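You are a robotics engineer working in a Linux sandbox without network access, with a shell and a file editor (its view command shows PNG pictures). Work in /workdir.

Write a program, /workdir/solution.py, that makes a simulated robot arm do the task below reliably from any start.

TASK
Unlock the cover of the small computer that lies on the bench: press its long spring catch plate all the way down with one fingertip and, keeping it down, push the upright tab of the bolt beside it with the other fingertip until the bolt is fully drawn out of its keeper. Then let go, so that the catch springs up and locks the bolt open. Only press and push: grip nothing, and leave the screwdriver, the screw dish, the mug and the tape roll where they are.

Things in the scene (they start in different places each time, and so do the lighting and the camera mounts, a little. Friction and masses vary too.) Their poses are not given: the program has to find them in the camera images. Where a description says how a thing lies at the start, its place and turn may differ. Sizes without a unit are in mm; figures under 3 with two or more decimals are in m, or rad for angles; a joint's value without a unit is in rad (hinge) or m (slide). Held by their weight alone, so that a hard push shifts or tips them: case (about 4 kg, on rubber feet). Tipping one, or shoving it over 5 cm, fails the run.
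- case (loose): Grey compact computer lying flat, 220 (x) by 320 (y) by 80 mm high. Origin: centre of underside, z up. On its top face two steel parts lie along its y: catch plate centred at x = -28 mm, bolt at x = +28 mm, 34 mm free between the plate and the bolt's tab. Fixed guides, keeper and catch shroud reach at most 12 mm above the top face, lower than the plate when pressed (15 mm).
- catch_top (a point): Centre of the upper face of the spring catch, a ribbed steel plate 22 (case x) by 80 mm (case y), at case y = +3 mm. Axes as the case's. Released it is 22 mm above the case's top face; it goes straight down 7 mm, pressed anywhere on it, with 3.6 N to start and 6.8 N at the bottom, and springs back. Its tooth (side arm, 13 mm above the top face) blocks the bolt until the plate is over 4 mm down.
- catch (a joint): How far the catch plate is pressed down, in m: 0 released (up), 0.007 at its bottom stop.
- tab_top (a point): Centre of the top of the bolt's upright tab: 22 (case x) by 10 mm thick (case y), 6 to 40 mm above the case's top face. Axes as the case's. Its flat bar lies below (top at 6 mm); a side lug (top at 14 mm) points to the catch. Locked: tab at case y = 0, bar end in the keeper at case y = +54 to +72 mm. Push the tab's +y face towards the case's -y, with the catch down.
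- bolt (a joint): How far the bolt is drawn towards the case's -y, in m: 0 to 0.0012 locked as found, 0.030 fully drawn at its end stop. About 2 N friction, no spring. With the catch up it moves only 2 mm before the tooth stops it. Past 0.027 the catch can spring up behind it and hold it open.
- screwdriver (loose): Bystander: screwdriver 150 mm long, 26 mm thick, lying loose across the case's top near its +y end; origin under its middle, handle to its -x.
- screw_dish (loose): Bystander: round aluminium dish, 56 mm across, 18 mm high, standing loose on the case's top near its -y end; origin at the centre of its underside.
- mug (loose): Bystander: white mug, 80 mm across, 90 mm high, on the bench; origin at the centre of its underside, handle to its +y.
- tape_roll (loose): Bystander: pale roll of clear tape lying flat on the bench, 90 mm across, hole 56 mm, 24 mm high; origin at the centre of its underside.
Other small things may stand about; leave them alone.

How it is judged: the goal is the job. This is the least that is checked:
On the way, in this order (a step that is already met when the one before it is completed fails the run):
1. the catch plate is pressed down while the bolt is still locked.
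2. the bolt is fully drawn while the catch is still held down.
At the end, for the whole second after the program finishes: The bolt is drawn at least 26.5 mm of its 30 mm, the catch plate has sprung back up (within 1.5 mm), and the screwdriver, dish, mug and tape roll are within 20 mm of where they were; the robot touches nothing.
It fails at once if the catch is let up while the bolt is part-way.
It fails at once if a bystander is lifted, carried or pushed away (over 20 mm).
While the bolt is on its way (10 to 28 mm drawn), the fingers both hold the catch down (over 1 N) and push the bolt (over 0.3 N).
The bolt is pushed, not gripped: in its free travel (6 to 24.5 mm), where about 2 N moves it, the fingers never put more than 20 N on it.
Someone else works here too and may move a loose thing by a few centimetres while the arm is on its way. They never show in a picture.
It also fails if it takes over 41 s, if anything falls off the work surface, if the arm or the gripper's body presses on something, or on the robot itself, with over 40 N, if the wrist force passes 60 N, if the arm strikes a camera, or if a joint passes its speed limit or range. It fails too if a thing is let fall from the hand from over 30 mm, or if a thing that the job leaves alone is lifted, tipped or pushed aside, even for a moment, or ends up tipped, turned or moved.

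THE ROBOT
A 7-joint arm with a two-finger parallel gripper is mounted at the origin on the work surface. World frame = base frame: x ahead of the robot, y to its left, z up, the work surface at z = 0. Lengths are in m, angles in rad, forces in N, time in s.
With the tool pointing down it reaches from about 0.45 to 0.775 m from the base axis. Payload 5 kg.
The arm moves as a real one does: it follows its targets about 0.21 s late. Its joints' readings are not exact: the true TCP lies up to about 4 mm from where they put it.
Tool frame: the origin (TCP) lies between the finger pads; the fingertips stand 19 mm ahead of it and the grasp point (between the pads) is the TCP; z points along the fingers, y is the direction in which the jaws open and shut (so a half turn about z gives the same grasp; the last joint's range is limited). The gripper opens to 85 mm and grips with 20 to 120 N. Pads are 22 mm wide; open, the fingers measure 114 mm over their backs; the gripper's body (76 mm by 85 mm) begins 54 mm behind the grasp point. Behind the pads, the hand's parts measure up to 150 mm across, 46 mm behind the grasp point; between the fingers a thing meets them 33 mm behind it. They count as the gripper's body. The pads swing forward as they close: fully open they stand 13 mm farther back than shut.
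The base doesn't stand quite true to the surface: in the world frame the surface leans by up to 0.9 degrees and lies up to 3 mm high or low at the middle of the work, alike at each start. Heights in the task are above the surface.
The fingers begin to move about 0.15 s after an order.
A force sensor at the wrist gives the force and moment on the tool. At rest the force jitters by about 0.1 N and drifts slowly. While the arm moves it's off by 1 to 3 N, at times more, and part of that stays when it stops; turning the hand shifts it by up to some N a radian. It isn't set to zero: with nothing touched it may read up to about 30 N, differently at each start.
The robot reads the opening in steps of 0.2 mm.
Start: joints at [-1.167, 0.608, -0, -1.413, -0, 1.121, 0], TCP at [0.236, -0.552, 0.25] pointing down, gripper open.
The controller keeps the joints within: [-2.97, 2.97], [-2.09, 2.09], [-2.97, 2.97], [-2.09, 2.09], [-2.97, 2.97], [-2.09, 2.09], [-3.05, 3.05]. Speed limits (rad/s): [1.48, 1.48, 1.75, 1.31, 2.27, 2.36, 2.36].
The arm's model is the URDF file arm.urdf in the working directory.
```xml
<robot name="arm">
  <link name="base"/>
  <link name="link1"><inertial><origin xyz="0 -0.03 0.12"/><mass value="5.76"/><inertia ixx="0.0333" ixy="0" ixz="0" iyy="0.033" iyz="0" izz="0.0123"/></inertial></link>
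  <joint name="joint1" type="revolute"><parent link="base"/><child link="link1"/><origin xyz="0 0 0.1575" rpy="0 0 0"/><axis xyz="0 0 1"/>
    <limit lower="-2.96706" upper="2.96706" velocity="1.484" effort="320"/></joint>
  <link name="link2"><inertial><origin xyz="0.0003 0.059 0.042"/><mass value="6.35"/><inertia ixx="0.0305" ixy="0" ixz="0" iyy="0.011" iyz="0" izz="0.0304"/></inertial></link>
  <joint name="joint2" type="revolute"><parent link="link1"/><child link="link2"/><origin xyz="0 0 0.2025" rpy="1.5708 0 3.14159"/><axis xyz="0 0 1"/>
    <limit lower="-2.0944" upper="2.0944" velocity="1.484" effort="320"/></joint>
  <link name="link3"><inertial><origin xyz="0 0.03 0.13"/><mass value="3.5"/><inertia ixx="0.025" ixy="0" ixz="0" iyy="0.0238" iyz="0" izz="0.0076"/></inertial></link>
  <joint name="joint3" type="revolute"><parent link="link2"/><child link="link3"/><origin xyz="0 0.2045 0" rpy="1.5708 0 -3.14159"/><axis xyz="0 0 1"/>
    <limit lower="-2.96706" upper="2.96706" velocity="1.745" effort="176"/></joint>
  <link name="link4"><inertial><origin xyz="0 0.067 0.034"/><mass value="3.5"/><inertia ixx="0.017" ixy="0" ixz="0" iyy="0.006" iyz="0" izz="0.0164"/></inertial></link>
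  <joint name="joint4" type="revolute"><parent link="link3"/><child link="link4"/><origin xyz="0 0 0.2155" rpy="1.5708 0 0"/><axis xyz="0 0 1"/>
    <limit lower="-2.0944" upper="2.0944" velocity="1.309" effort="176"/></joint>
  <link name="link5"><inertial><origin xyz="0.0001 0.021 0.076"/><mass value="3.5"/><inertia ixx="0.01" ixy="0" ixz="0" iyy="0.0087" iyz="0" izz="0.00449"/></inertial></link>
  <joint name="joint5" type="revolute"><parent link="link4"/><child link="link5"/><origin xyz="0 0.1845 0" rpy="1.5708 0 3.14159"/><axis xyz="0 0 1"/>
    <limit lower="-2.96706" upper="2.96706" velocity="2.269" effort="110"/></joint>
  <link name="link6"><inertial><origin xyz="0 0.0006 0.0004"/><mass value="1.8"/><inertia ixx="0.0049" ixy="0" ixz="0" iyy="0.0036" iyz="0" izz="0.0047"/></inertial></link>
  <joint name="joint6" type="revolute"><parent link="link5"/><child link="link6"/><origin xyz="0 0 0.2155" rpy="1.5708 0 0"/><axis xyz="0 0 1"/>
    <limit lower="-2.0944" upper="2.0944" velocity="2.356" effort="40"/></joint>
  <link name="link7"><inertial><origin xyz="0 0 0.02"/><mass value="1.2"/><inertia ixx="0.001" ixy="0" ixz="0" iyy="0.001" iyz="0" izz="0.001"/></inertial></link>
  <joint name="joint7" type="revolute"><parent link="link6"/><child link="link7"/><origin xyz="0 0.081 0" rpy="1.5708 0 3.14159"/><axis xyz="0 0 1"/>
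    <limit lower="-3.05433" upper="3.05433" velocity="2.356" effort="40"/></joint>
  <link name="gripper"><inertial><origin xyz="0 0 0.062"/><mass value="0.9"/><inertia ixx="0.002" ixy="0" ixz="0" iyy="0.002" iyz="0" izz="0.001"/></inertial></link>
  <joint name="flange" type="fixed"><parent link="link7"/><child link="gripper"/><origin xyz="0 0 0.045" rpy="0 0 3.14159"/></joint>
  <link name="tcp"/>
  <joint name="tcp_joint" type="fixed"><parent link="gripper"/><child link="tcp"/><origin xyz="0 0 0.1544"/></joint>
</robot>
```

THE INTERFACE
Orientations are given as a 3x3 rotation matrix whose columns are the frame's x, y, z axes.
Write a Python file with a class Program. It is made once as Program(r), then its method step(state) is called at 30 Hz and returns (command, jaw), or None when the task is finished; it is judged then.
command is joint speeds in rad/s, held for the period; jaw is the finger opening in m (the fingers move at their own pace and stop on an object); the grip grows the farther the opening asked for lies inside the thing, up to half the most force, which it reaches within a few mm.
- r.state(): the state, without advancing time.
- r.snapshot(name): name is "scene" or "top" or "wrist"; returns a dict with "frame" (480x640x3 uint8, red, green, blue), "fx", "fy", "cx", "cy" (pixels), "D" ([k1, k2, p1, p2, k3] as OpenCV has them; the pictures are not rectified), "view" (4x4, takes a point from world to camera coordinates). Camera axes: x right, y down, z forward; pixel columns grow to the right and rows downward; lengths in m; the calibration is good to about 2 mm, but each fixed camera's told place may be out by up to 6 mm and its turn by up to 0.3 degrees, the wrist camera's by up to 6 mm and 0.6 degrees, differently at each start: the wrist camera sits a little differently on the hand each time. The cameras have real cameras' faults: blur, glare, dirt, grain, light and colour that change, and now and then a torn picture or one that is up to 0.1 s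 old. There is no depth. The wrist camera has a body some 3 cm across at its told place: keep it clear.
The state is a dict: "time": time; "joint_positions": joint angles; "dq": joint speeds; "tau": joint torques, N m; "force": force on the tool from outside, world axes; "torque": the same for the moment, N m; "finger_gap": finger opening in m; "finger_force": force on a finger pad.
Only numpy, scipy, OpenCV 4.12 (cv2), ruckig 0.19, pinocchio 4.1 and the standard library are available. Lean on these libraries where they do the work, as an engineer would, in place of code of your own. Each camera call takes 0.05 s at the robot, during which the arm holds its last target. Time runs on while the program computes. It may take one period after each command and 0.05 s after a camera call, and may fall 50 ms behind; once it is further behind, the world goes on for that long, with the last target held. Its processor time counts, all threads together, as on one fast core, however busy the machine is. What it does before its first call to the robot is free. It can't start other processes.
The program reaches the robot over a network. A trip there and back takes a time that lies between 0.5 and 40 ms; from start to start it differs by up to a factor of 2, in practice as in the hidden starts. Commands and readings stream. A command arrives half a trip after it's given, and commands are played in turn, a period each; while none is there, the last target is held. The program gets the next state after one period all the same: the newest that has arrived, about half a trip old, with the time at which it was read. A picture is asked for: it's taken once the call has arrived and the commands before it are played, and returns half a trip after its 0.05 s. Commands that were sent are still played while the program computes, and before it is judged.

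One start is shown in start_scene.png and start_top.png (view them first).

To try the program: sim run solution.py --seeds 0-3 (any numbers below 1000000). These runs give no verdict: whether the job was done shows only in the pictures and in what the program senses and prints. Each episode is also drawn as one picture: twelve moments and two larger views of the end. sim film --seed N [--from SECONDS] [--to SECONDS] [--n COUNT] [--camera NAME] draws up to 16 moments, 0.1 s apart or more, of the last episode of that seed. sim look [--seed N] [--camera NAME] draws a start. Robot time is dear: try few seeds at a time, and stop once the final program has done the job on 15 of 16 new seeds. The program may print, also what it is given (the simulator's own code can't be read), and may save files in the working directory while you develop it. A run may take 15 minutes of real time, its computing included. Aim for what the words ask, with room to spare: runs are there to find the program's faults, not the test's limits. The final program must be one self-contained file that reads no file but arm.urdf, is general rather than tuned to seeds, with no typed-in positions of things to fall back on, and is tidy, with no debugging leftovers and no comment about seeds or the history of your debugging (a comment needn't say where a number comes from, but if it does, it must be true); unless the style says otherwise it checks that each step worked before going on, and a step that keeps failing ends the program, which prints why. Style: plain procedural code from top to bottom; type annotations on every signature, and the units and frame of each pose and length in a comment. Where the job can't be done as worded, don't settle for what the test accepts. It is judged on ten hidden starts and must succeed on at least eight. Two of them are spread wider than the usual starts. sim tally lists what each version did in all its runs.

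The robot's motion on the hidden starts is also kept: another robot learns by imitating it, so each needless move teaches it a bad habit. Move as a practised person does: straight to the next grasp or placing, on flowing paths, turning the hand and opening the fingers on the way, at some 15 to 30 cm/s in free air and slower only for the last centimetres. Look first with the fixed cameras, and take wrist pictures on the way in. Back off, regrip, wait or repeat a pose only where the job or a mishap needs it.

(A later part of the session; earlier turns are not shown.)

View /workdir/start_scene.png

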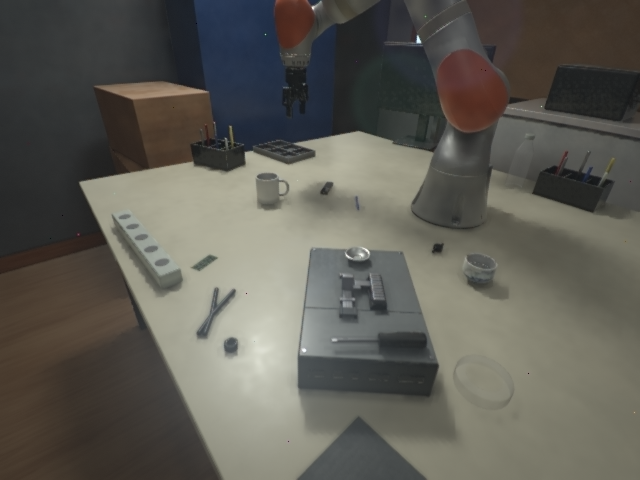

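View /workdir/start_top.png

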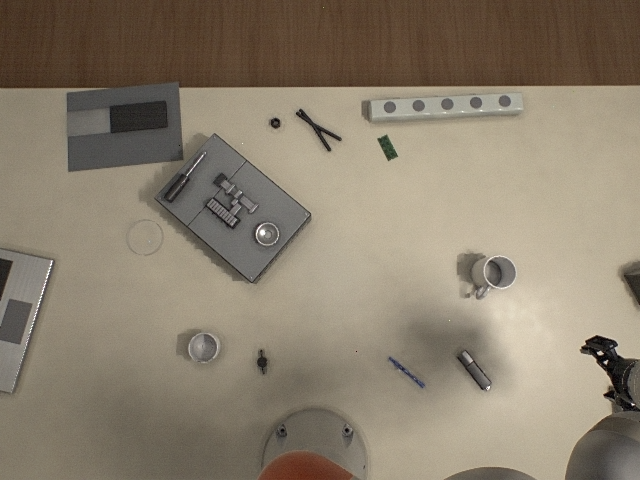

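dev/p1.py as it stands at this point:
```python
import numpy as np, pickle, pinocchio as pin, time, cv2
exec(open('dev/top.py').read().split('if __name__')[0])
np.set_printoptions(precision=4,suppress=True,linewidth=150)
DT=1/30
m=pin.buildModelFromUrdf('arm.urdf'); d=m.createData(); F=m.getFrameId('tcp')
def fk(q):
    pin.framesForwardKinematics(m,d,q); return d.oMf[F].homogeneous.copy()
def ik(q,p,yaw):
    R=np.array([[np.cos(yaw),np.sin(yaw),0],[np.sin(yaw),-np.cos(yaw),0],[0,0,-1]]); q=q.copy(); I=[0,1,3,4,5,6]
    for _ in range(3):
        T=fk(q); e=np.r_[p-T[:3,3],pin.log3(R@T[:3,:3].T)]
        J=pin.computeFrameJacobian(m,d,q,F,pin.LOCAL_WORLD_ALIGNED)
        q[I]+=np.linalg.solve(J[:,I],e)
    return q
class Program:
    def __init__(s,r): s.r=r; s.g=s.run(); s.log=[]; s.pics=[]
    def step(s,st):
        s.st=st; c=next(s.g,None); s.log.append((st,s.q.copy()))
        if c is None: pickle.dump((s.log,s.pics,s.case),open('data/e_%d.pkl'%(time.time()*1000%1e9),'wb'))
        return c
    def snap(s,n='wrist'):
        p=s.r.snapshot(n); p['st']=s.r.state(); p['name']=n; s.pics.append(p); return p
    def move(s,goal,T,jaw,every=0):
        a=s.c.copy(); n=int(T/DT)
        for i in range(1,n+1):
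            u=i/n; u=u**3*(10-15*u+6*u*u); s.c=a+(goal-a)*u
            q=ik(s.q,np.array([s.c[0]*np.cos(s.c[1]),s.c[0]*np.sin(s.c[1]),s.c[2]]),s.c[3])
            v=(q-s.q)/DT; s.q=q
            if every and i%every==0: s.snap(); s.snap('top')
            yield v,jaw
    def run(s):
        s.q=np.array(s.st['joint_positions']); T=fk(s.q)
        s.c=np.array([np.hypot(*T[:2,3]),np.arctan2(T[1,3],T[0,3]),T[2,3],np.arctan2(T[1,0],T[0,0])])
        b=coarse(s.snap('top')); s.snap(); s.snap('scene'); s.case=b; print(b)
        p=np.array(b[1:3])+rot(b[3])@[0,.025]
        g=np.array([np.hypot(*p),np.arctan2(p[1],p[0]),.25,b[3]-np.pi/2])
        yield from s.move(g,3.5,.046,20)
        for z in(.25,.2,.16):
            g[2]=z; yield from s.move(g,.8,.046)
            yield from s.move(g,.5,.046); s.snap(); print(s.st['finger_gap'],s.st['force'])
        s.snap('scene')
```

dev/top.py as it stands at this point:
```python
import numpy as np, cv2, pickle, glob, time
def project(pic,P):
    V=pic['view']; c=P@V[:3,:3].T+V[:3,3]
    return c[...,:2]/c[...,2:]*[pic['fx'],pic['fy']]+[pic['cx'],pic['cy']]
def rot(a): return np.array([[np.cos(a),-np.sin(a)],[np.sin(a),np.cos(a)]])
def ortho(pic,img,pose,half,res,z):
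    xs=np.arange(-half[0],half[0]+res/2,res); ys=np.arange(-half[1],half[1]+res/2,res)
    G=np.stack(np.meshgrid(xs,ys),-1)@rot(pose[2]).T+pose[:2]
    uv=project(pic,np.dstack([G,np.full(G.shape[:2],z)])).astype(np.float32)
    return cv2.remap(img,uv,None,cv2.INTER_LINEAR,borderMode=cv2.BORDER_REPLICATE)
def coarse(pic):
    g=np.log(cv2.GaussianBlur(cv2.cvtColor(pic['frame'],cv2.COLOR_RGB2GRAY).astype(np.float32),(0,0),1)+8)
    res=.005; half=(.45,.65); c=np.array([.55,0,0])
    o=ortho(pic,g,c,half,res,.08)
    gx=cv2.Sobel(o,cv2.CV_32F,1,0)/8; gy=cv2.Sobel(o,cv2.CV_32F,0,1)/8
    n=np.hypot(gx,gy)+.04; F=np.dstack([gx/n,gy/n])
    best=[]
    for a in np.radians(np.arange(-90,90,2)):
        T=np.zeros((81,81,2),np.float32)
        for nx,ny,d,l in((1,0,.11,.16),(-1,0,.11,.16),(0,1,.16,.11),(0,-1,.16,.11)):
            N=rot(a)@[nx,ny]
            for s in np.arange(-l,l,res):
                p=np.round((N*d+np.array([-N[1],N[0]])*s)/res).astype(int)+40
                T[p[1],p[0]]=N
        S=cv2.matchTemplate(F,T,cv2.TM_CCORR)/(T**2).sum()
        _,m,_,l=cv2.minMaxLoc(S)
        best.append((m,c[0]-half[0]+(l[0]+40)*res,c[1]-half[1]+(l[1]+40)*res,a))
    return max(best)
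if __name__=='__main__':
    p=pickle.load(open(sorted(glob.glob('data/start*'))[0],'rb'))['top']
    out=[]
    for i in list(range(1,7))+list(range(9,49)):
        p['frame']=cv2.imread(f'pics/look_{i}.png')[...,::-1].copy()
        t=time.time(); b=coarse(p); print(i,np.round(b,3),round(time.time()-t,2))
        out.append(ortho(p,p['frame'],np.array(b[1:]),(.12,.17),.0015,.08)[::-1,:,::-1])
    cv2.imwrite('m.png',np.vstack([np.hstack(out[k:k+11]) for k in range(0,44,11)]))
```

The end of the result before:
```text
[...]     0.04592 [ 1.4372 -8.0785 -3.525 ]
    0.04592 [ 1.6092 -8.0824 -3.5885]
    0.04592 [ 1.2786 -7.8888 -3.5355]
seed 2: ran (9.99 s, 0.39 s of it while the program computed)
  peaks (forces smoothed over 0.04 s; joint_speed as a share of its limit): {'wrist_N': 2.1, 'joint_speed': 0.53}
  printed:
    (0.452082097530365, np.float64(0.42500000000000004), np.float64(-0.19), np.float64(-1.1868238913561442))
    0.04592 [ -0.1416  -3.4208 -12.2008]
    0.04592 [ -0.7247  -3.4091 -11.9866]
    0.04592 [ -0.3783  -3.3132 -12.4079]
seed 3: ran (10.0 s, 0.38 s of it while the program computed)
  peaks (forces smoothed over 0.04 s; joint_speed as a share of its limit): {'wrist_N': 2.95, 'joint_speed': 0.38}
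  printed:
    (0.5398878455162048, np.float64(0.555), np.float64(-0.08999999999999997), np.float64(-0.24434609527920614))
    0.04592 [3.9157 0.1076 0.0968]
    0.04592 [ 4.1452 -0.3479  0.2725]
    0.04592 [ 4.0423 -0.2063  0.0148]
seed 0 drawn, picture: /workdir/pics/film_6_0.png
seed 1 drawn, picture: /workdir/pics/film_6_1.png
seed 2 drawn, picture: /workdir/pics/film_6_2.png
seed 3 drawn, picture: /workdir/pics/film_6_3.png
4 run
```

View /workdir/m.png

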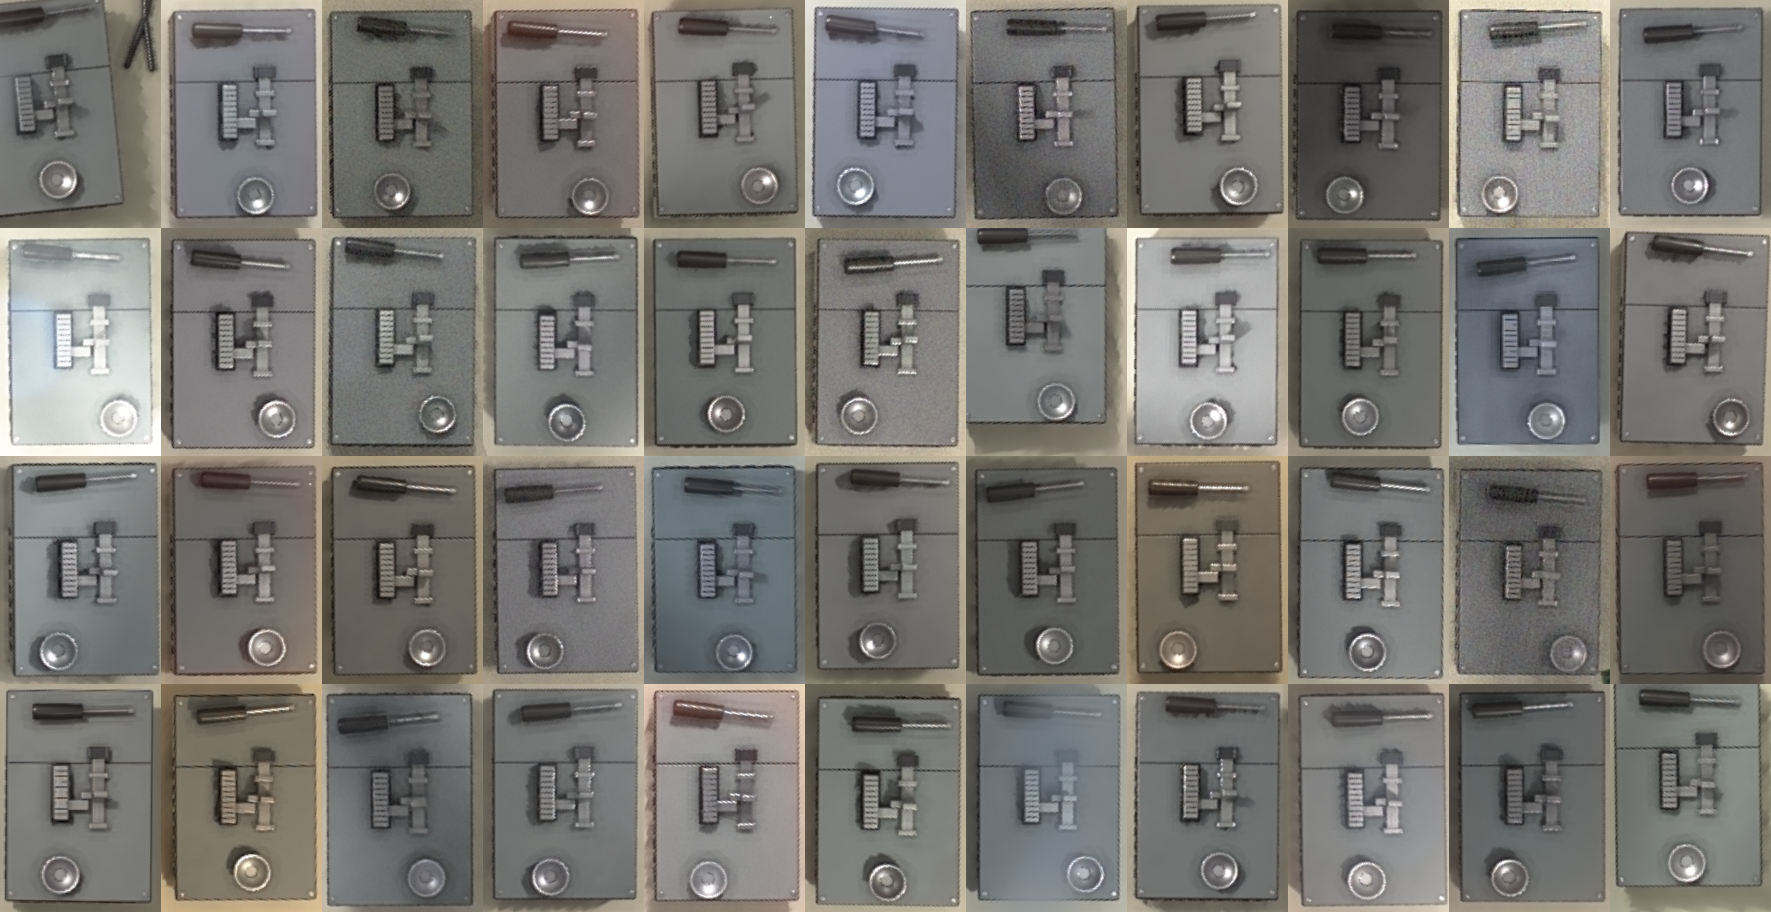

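```bash
cd /workdir; cat > dev/v.py <<'E'
import pickle,glob,cv2,numpy as np
rows=[]
for f in sorted(glob.glob('data/e_*')):
    log,pics,case=pickle.load(open(f,'rb')); W=[p['frame'][...,::-1] for p in pics if p['name']=='wrist']
    print(f,len(W)); rows.append(np.hstack([W[3],W[-3],W[-1]]))
cv2.imwrite('m.png',np.vstack(rows))
E
python3 dev/v.py
```

View /workdir/m.png

```text
data/e_213140118.pkl 9
data/e_213140545.pkl 9
data/e_213140580.pkl 9
data/e_213141490.pkl 9
```

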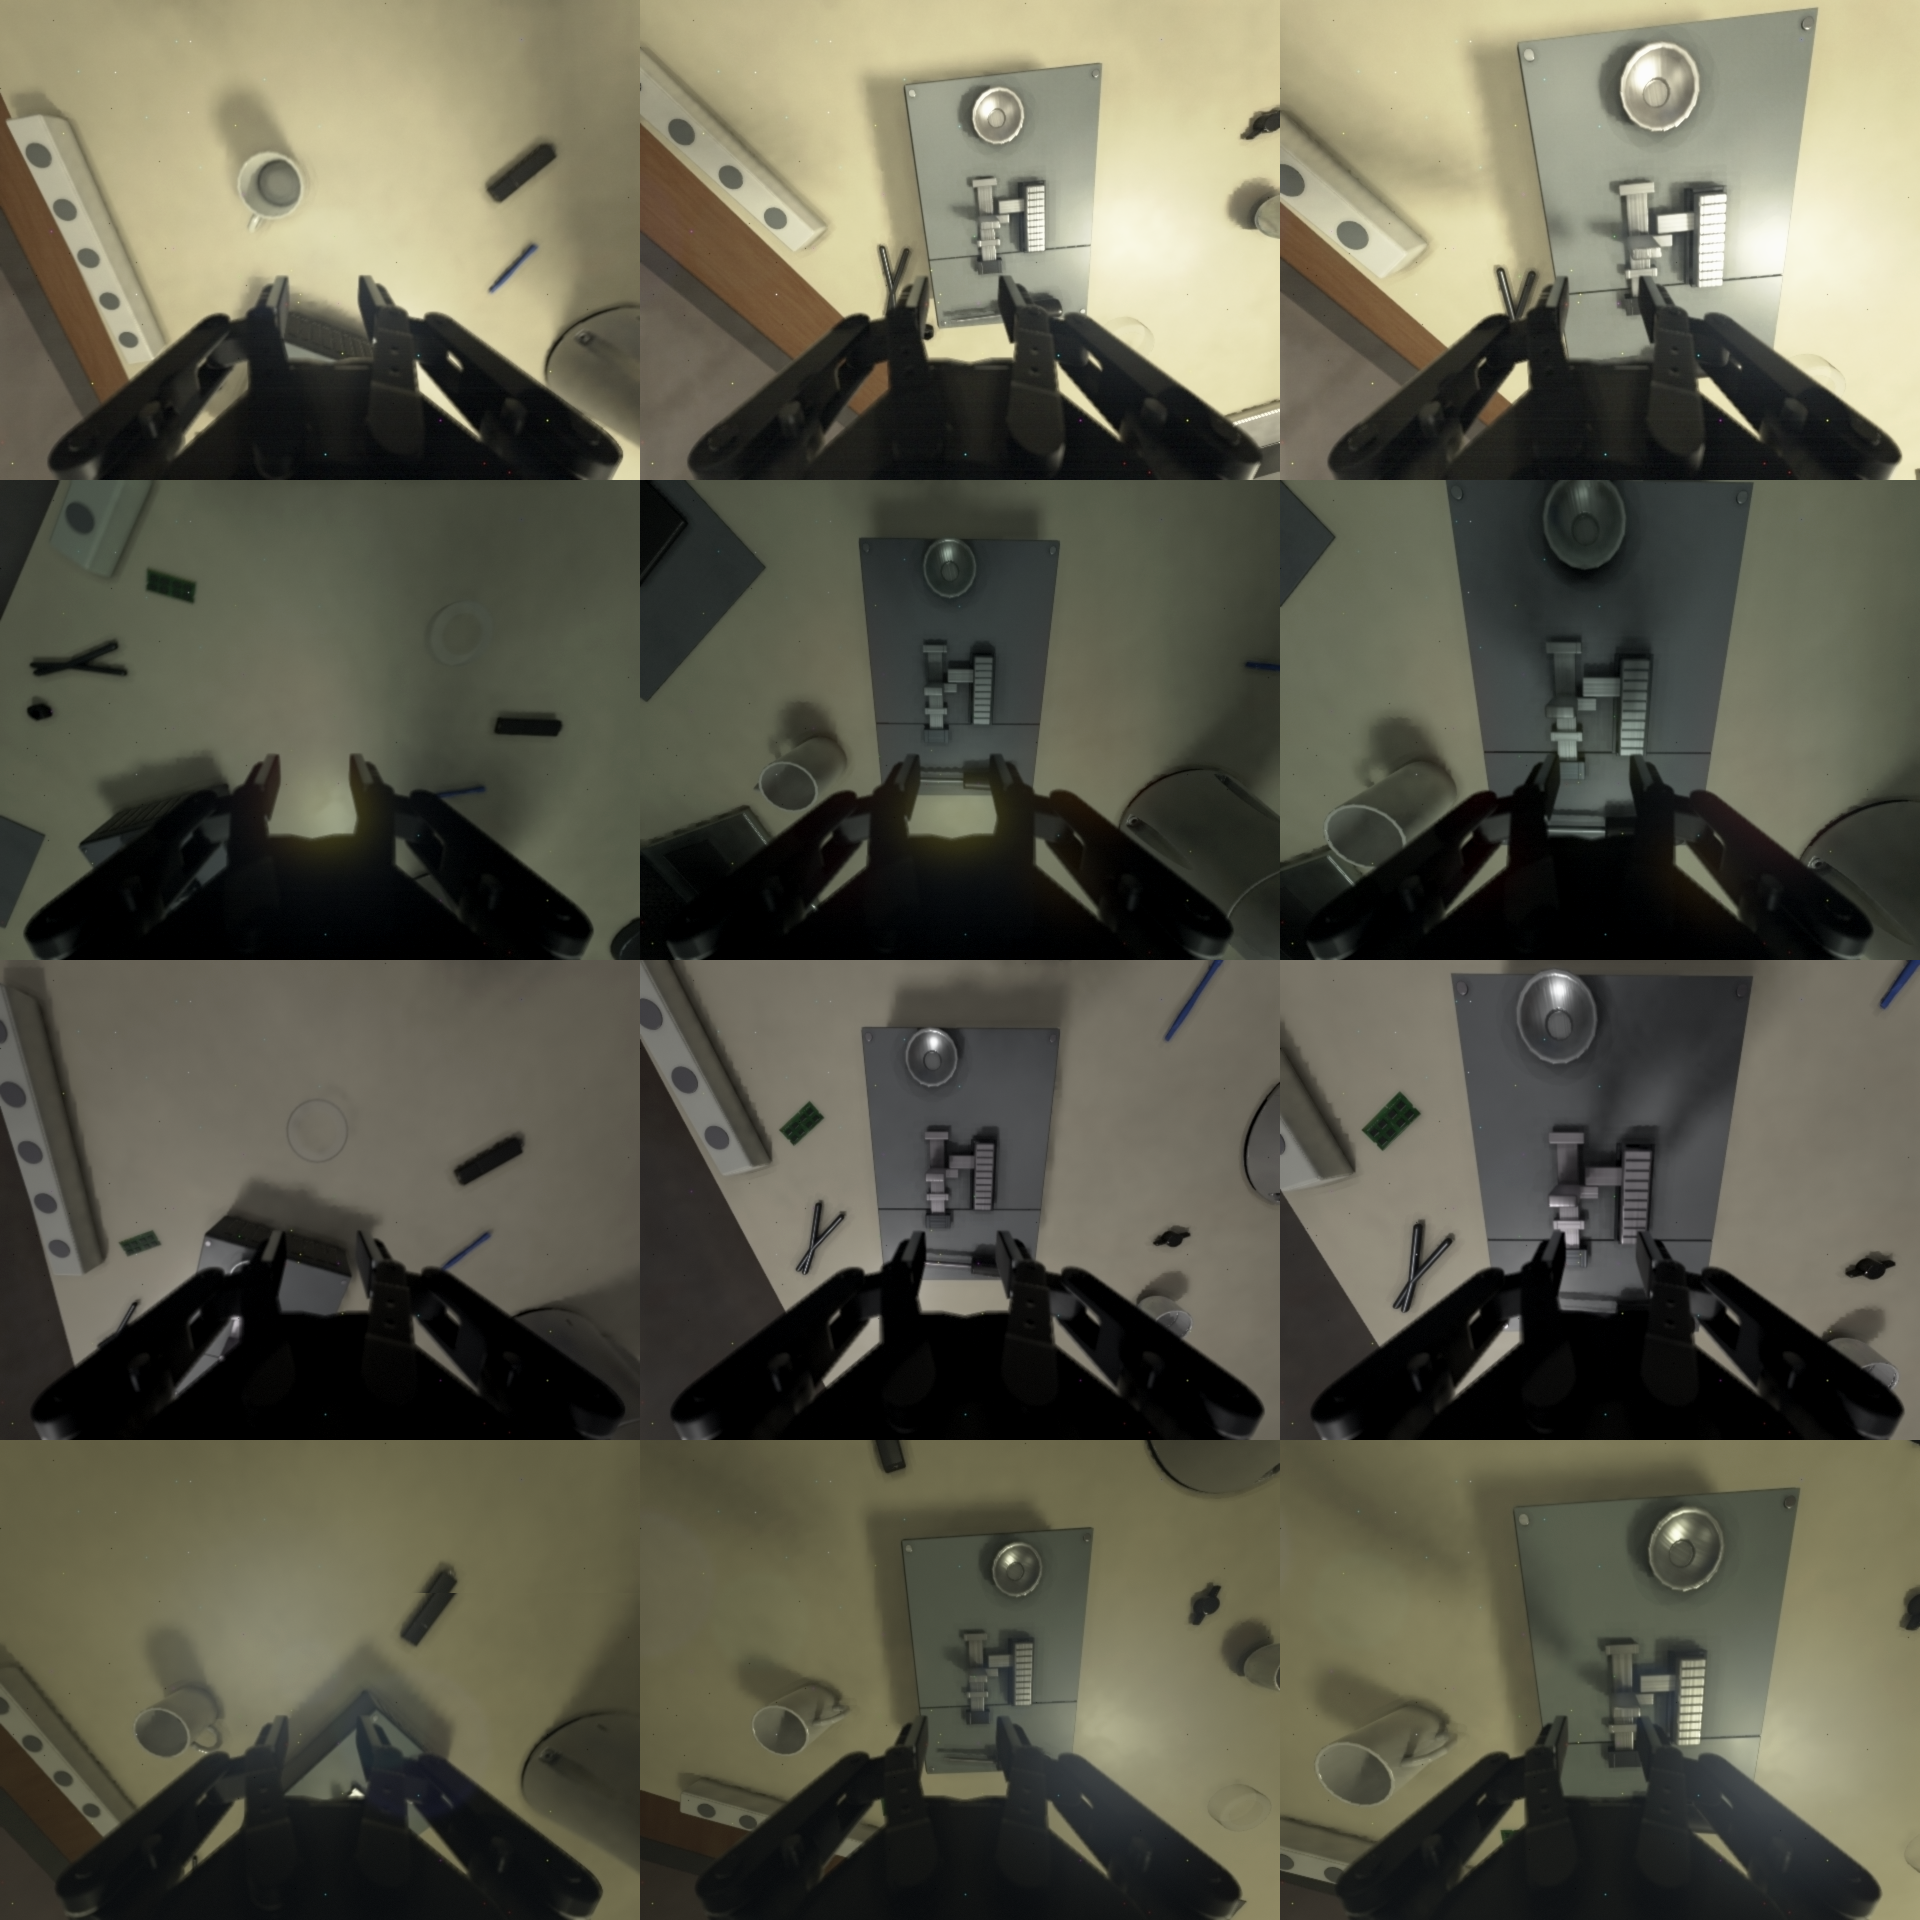

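```bash
cd /workdir; cat > dev/v.py <<'E'
import pickle,glob,cv2,numpy as np
exec(open('dev/top.py').read().split('if __name__')[0])
rows=[];r2=[]
def gam(i): 
    i=i.astype(float); return np.clip(255*(i/np.percentile(i,99.5))**.7,0,255).astype(np.uint8)
for f in sorted(glob.glob('data/e_*')):
    log,pics,case=pickle.load(open(f,'rb')); W=[p['frame'][...,::-1] for p in pics if p['name']=='wrist']
    rows.append(cv2.resize(gam(W[-1][160:340,260:460] ),None,fx=4.5,fy=4.5,interpolation=cv2.INTER_CUBIC))
    r2.append(np.hstack([ortho(p,p['frame'],np.array(case[1:]),(.17,.2),.0015,.08)[::-1,:,::-1] for p in pics if p['name']=='top']))
cv2.imwrite('m.png',np.vstack([np.hstack(rows[:2]),np.hstack(rows[2:])]))
cv2.imwrite('m2.png',np.vstack(r2))
E
python3 dev/v.py
```

View /workdir/m.png

View /workdir/m2.png

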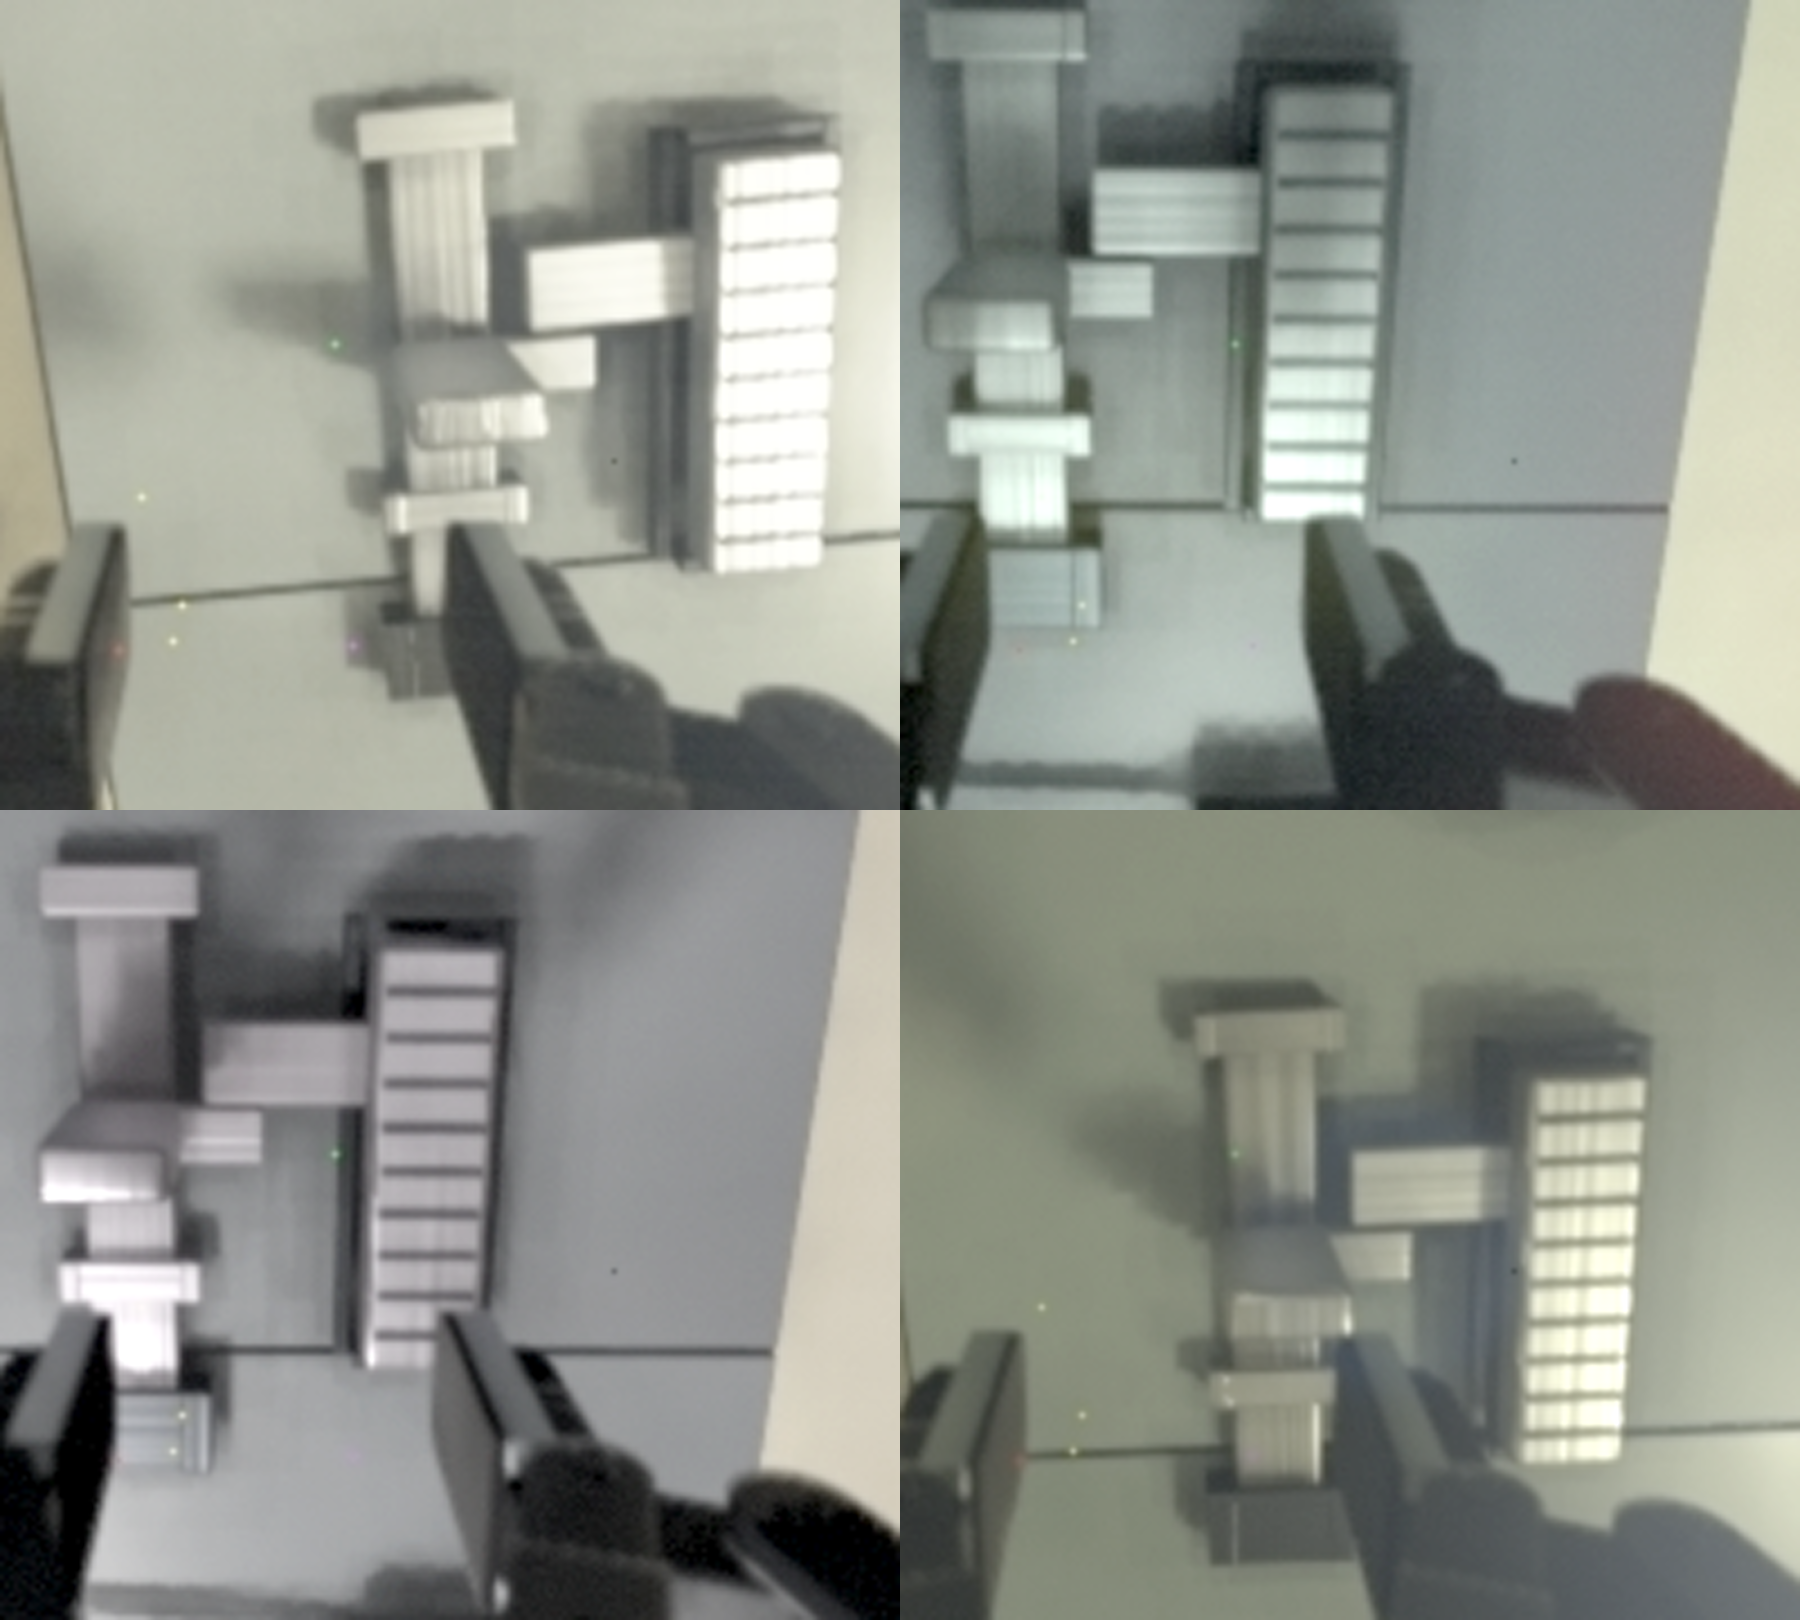

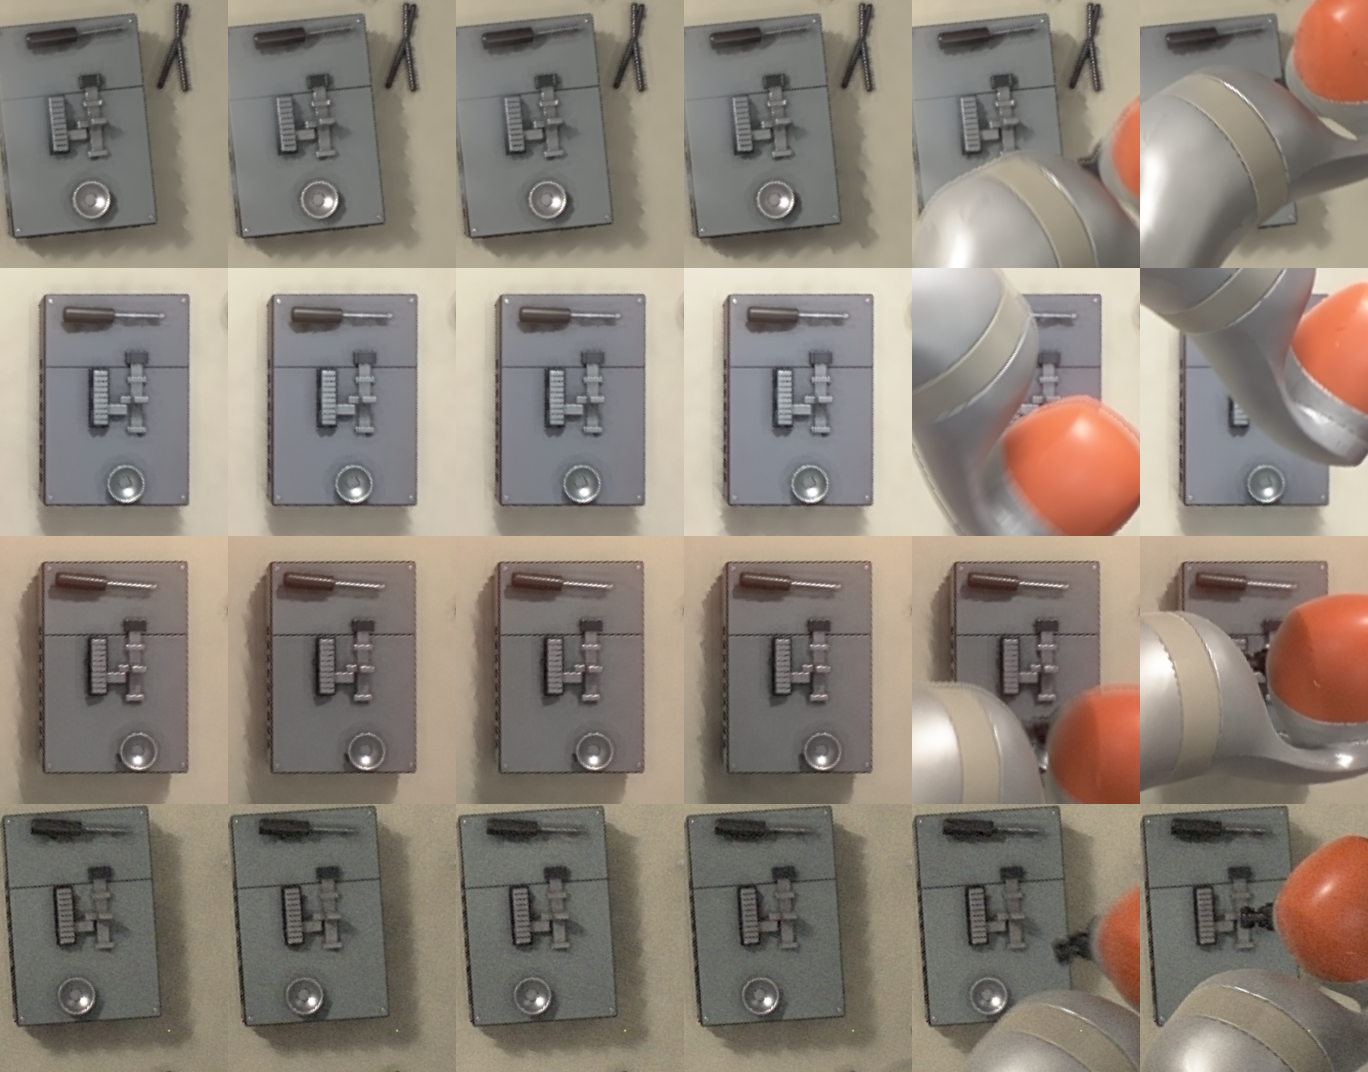

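```bash
cd /workdir; cat > dev/meas.py <<'E'
import pickle,glob,cv2,numpy as np
from scipy.optimize import least_squares
from scipy.spatial.transform import Rotation as Ro
from scipy.ndimage import map_coordinates
exec(open('dev/top.py').read().split('if __name__')[0])
np.set_printoptions(precision=4,suppress=True)
def gam(i): 
    i=i.astype(float); return np.clip(255*(i/np.percentile(i,99.5))**.7,0,255).astype(np.uint8)
P=[];N=[]
for nx,ny,d,l in((1,0,.11,.16),(-1,0,.11,.16),(0,1,.16,.11),(0,-1,.16,.11)):
    for s in np.arange(-l+.005,l,.004): P.append([nx*d-ny*s,ny*d+nx*s,.08]); N.append([nx,ny,0])
P=np.array(P);N=np.array(N)
def TT(x):
    T=np.eye(4); T[:3,:3]=Ro.from_euler('xyz',x[3:]).as_matrix(); T[:3,3]=x[:3]; return T
out=[]
for f in sorted(glob.glob('data/e_*'))[1:3]:
    log,pics,case=pickle.load(open(f,'rb')); W=[p for p in pics if p['name']=='wrist']
    x=np.array([case[1],case[2],0,0,0,case[3]])
    for p in W[-3:]:
        g=cv2.GaussianBlur(p['frame'].mean(2),(0,0),.7)
        pr=lambda x,Q: project(p,Q@TT(x)[:3,:3].T+x[:3])
        for R in(14,6,3,2):
            u=pr(x,P); t=pr(x,P+.001*np.cross(N,[0,0,1]))-u; n=t[:,::-1]*[1,-1]; n/=np.linalg.norm(n,axis=1)[:,None]; n*=np.sign(((pr(x,P+.001*N)-u)*n).sum(1))[:,None]
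            s=np.arange(-R,R,.1); q=u[:,None]+n[:,None]*s[:,None]
            v=map_coordinates(g,[q[...,1],q[...,0]],order=3); k=(v[:,10:]-v[:,:-10]).argmax(1)+5
            ok=(u[:,1]>8)&((u[:,1]<290)|((abs(u[:,0]-318)<25)&(u[:,1]<340)))
            tg=q[np.arange(len(k)),k]
            o=least_squares(lambda x:np.r_[((pr(x,P)-tg)*n).sum(1)[ok],x[3:5]*10],x,loss='cauchy',f_scale=.3); x=o.x
        print(x,np.median(abs(o.fun)))
    p=dict(p); p['view']=p['view']@TT(x); row=[]
    for z in(0,.006,.012,.022):
        o=gam(ortho(p,p['frame'],np.zeros(3),(.05,.08),.0002,.08+z)[::-1,:,::-1])
        for i in range(0,501,50): o[:12,i]=o[-12:,i]=(0,0,255)
        for i in range(0,801,50):
            o[i,:12]=(0,0,255); cv2.putText(o,str(80-i//5),(14,i+4),0,.4,(0,0,255))
            o[i,::50]=(0,0,255); o[min(i+1,800),::50]=(0,0,255)
        row.append(o)
    out.append(np.hstack(row))
cv2.imwrite('m.png',np.vstack(out))
E
python3 dev/meas.py
```

View /workdir/m.png

```text
[ 0.4683  0.2057 -0.0041  0.0078 -0.0074  0.9698] 0.10597622909123222
[ 0.4687  0.2054 -0.0044  0.0065 -0.0062  0.9699] 0.11152774441671913
[ 0.7948 -0.0183 -0.0065 -0.     -0.      0.9698] 4.674749987101876e-09
[ 0.5565 -0.0841 -0.0037  0.0148 -0.0004 -0.2491] 0.10331214161307213
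[ 0.5566 -0.0847 -0.0046  0.0113 -0.0061 -0.249 ] 0.10146273263986016
[ 0.5565 -0.0848 -0.0037  0.011  -0.004  -0.249 ] 0.1010142751920094
```

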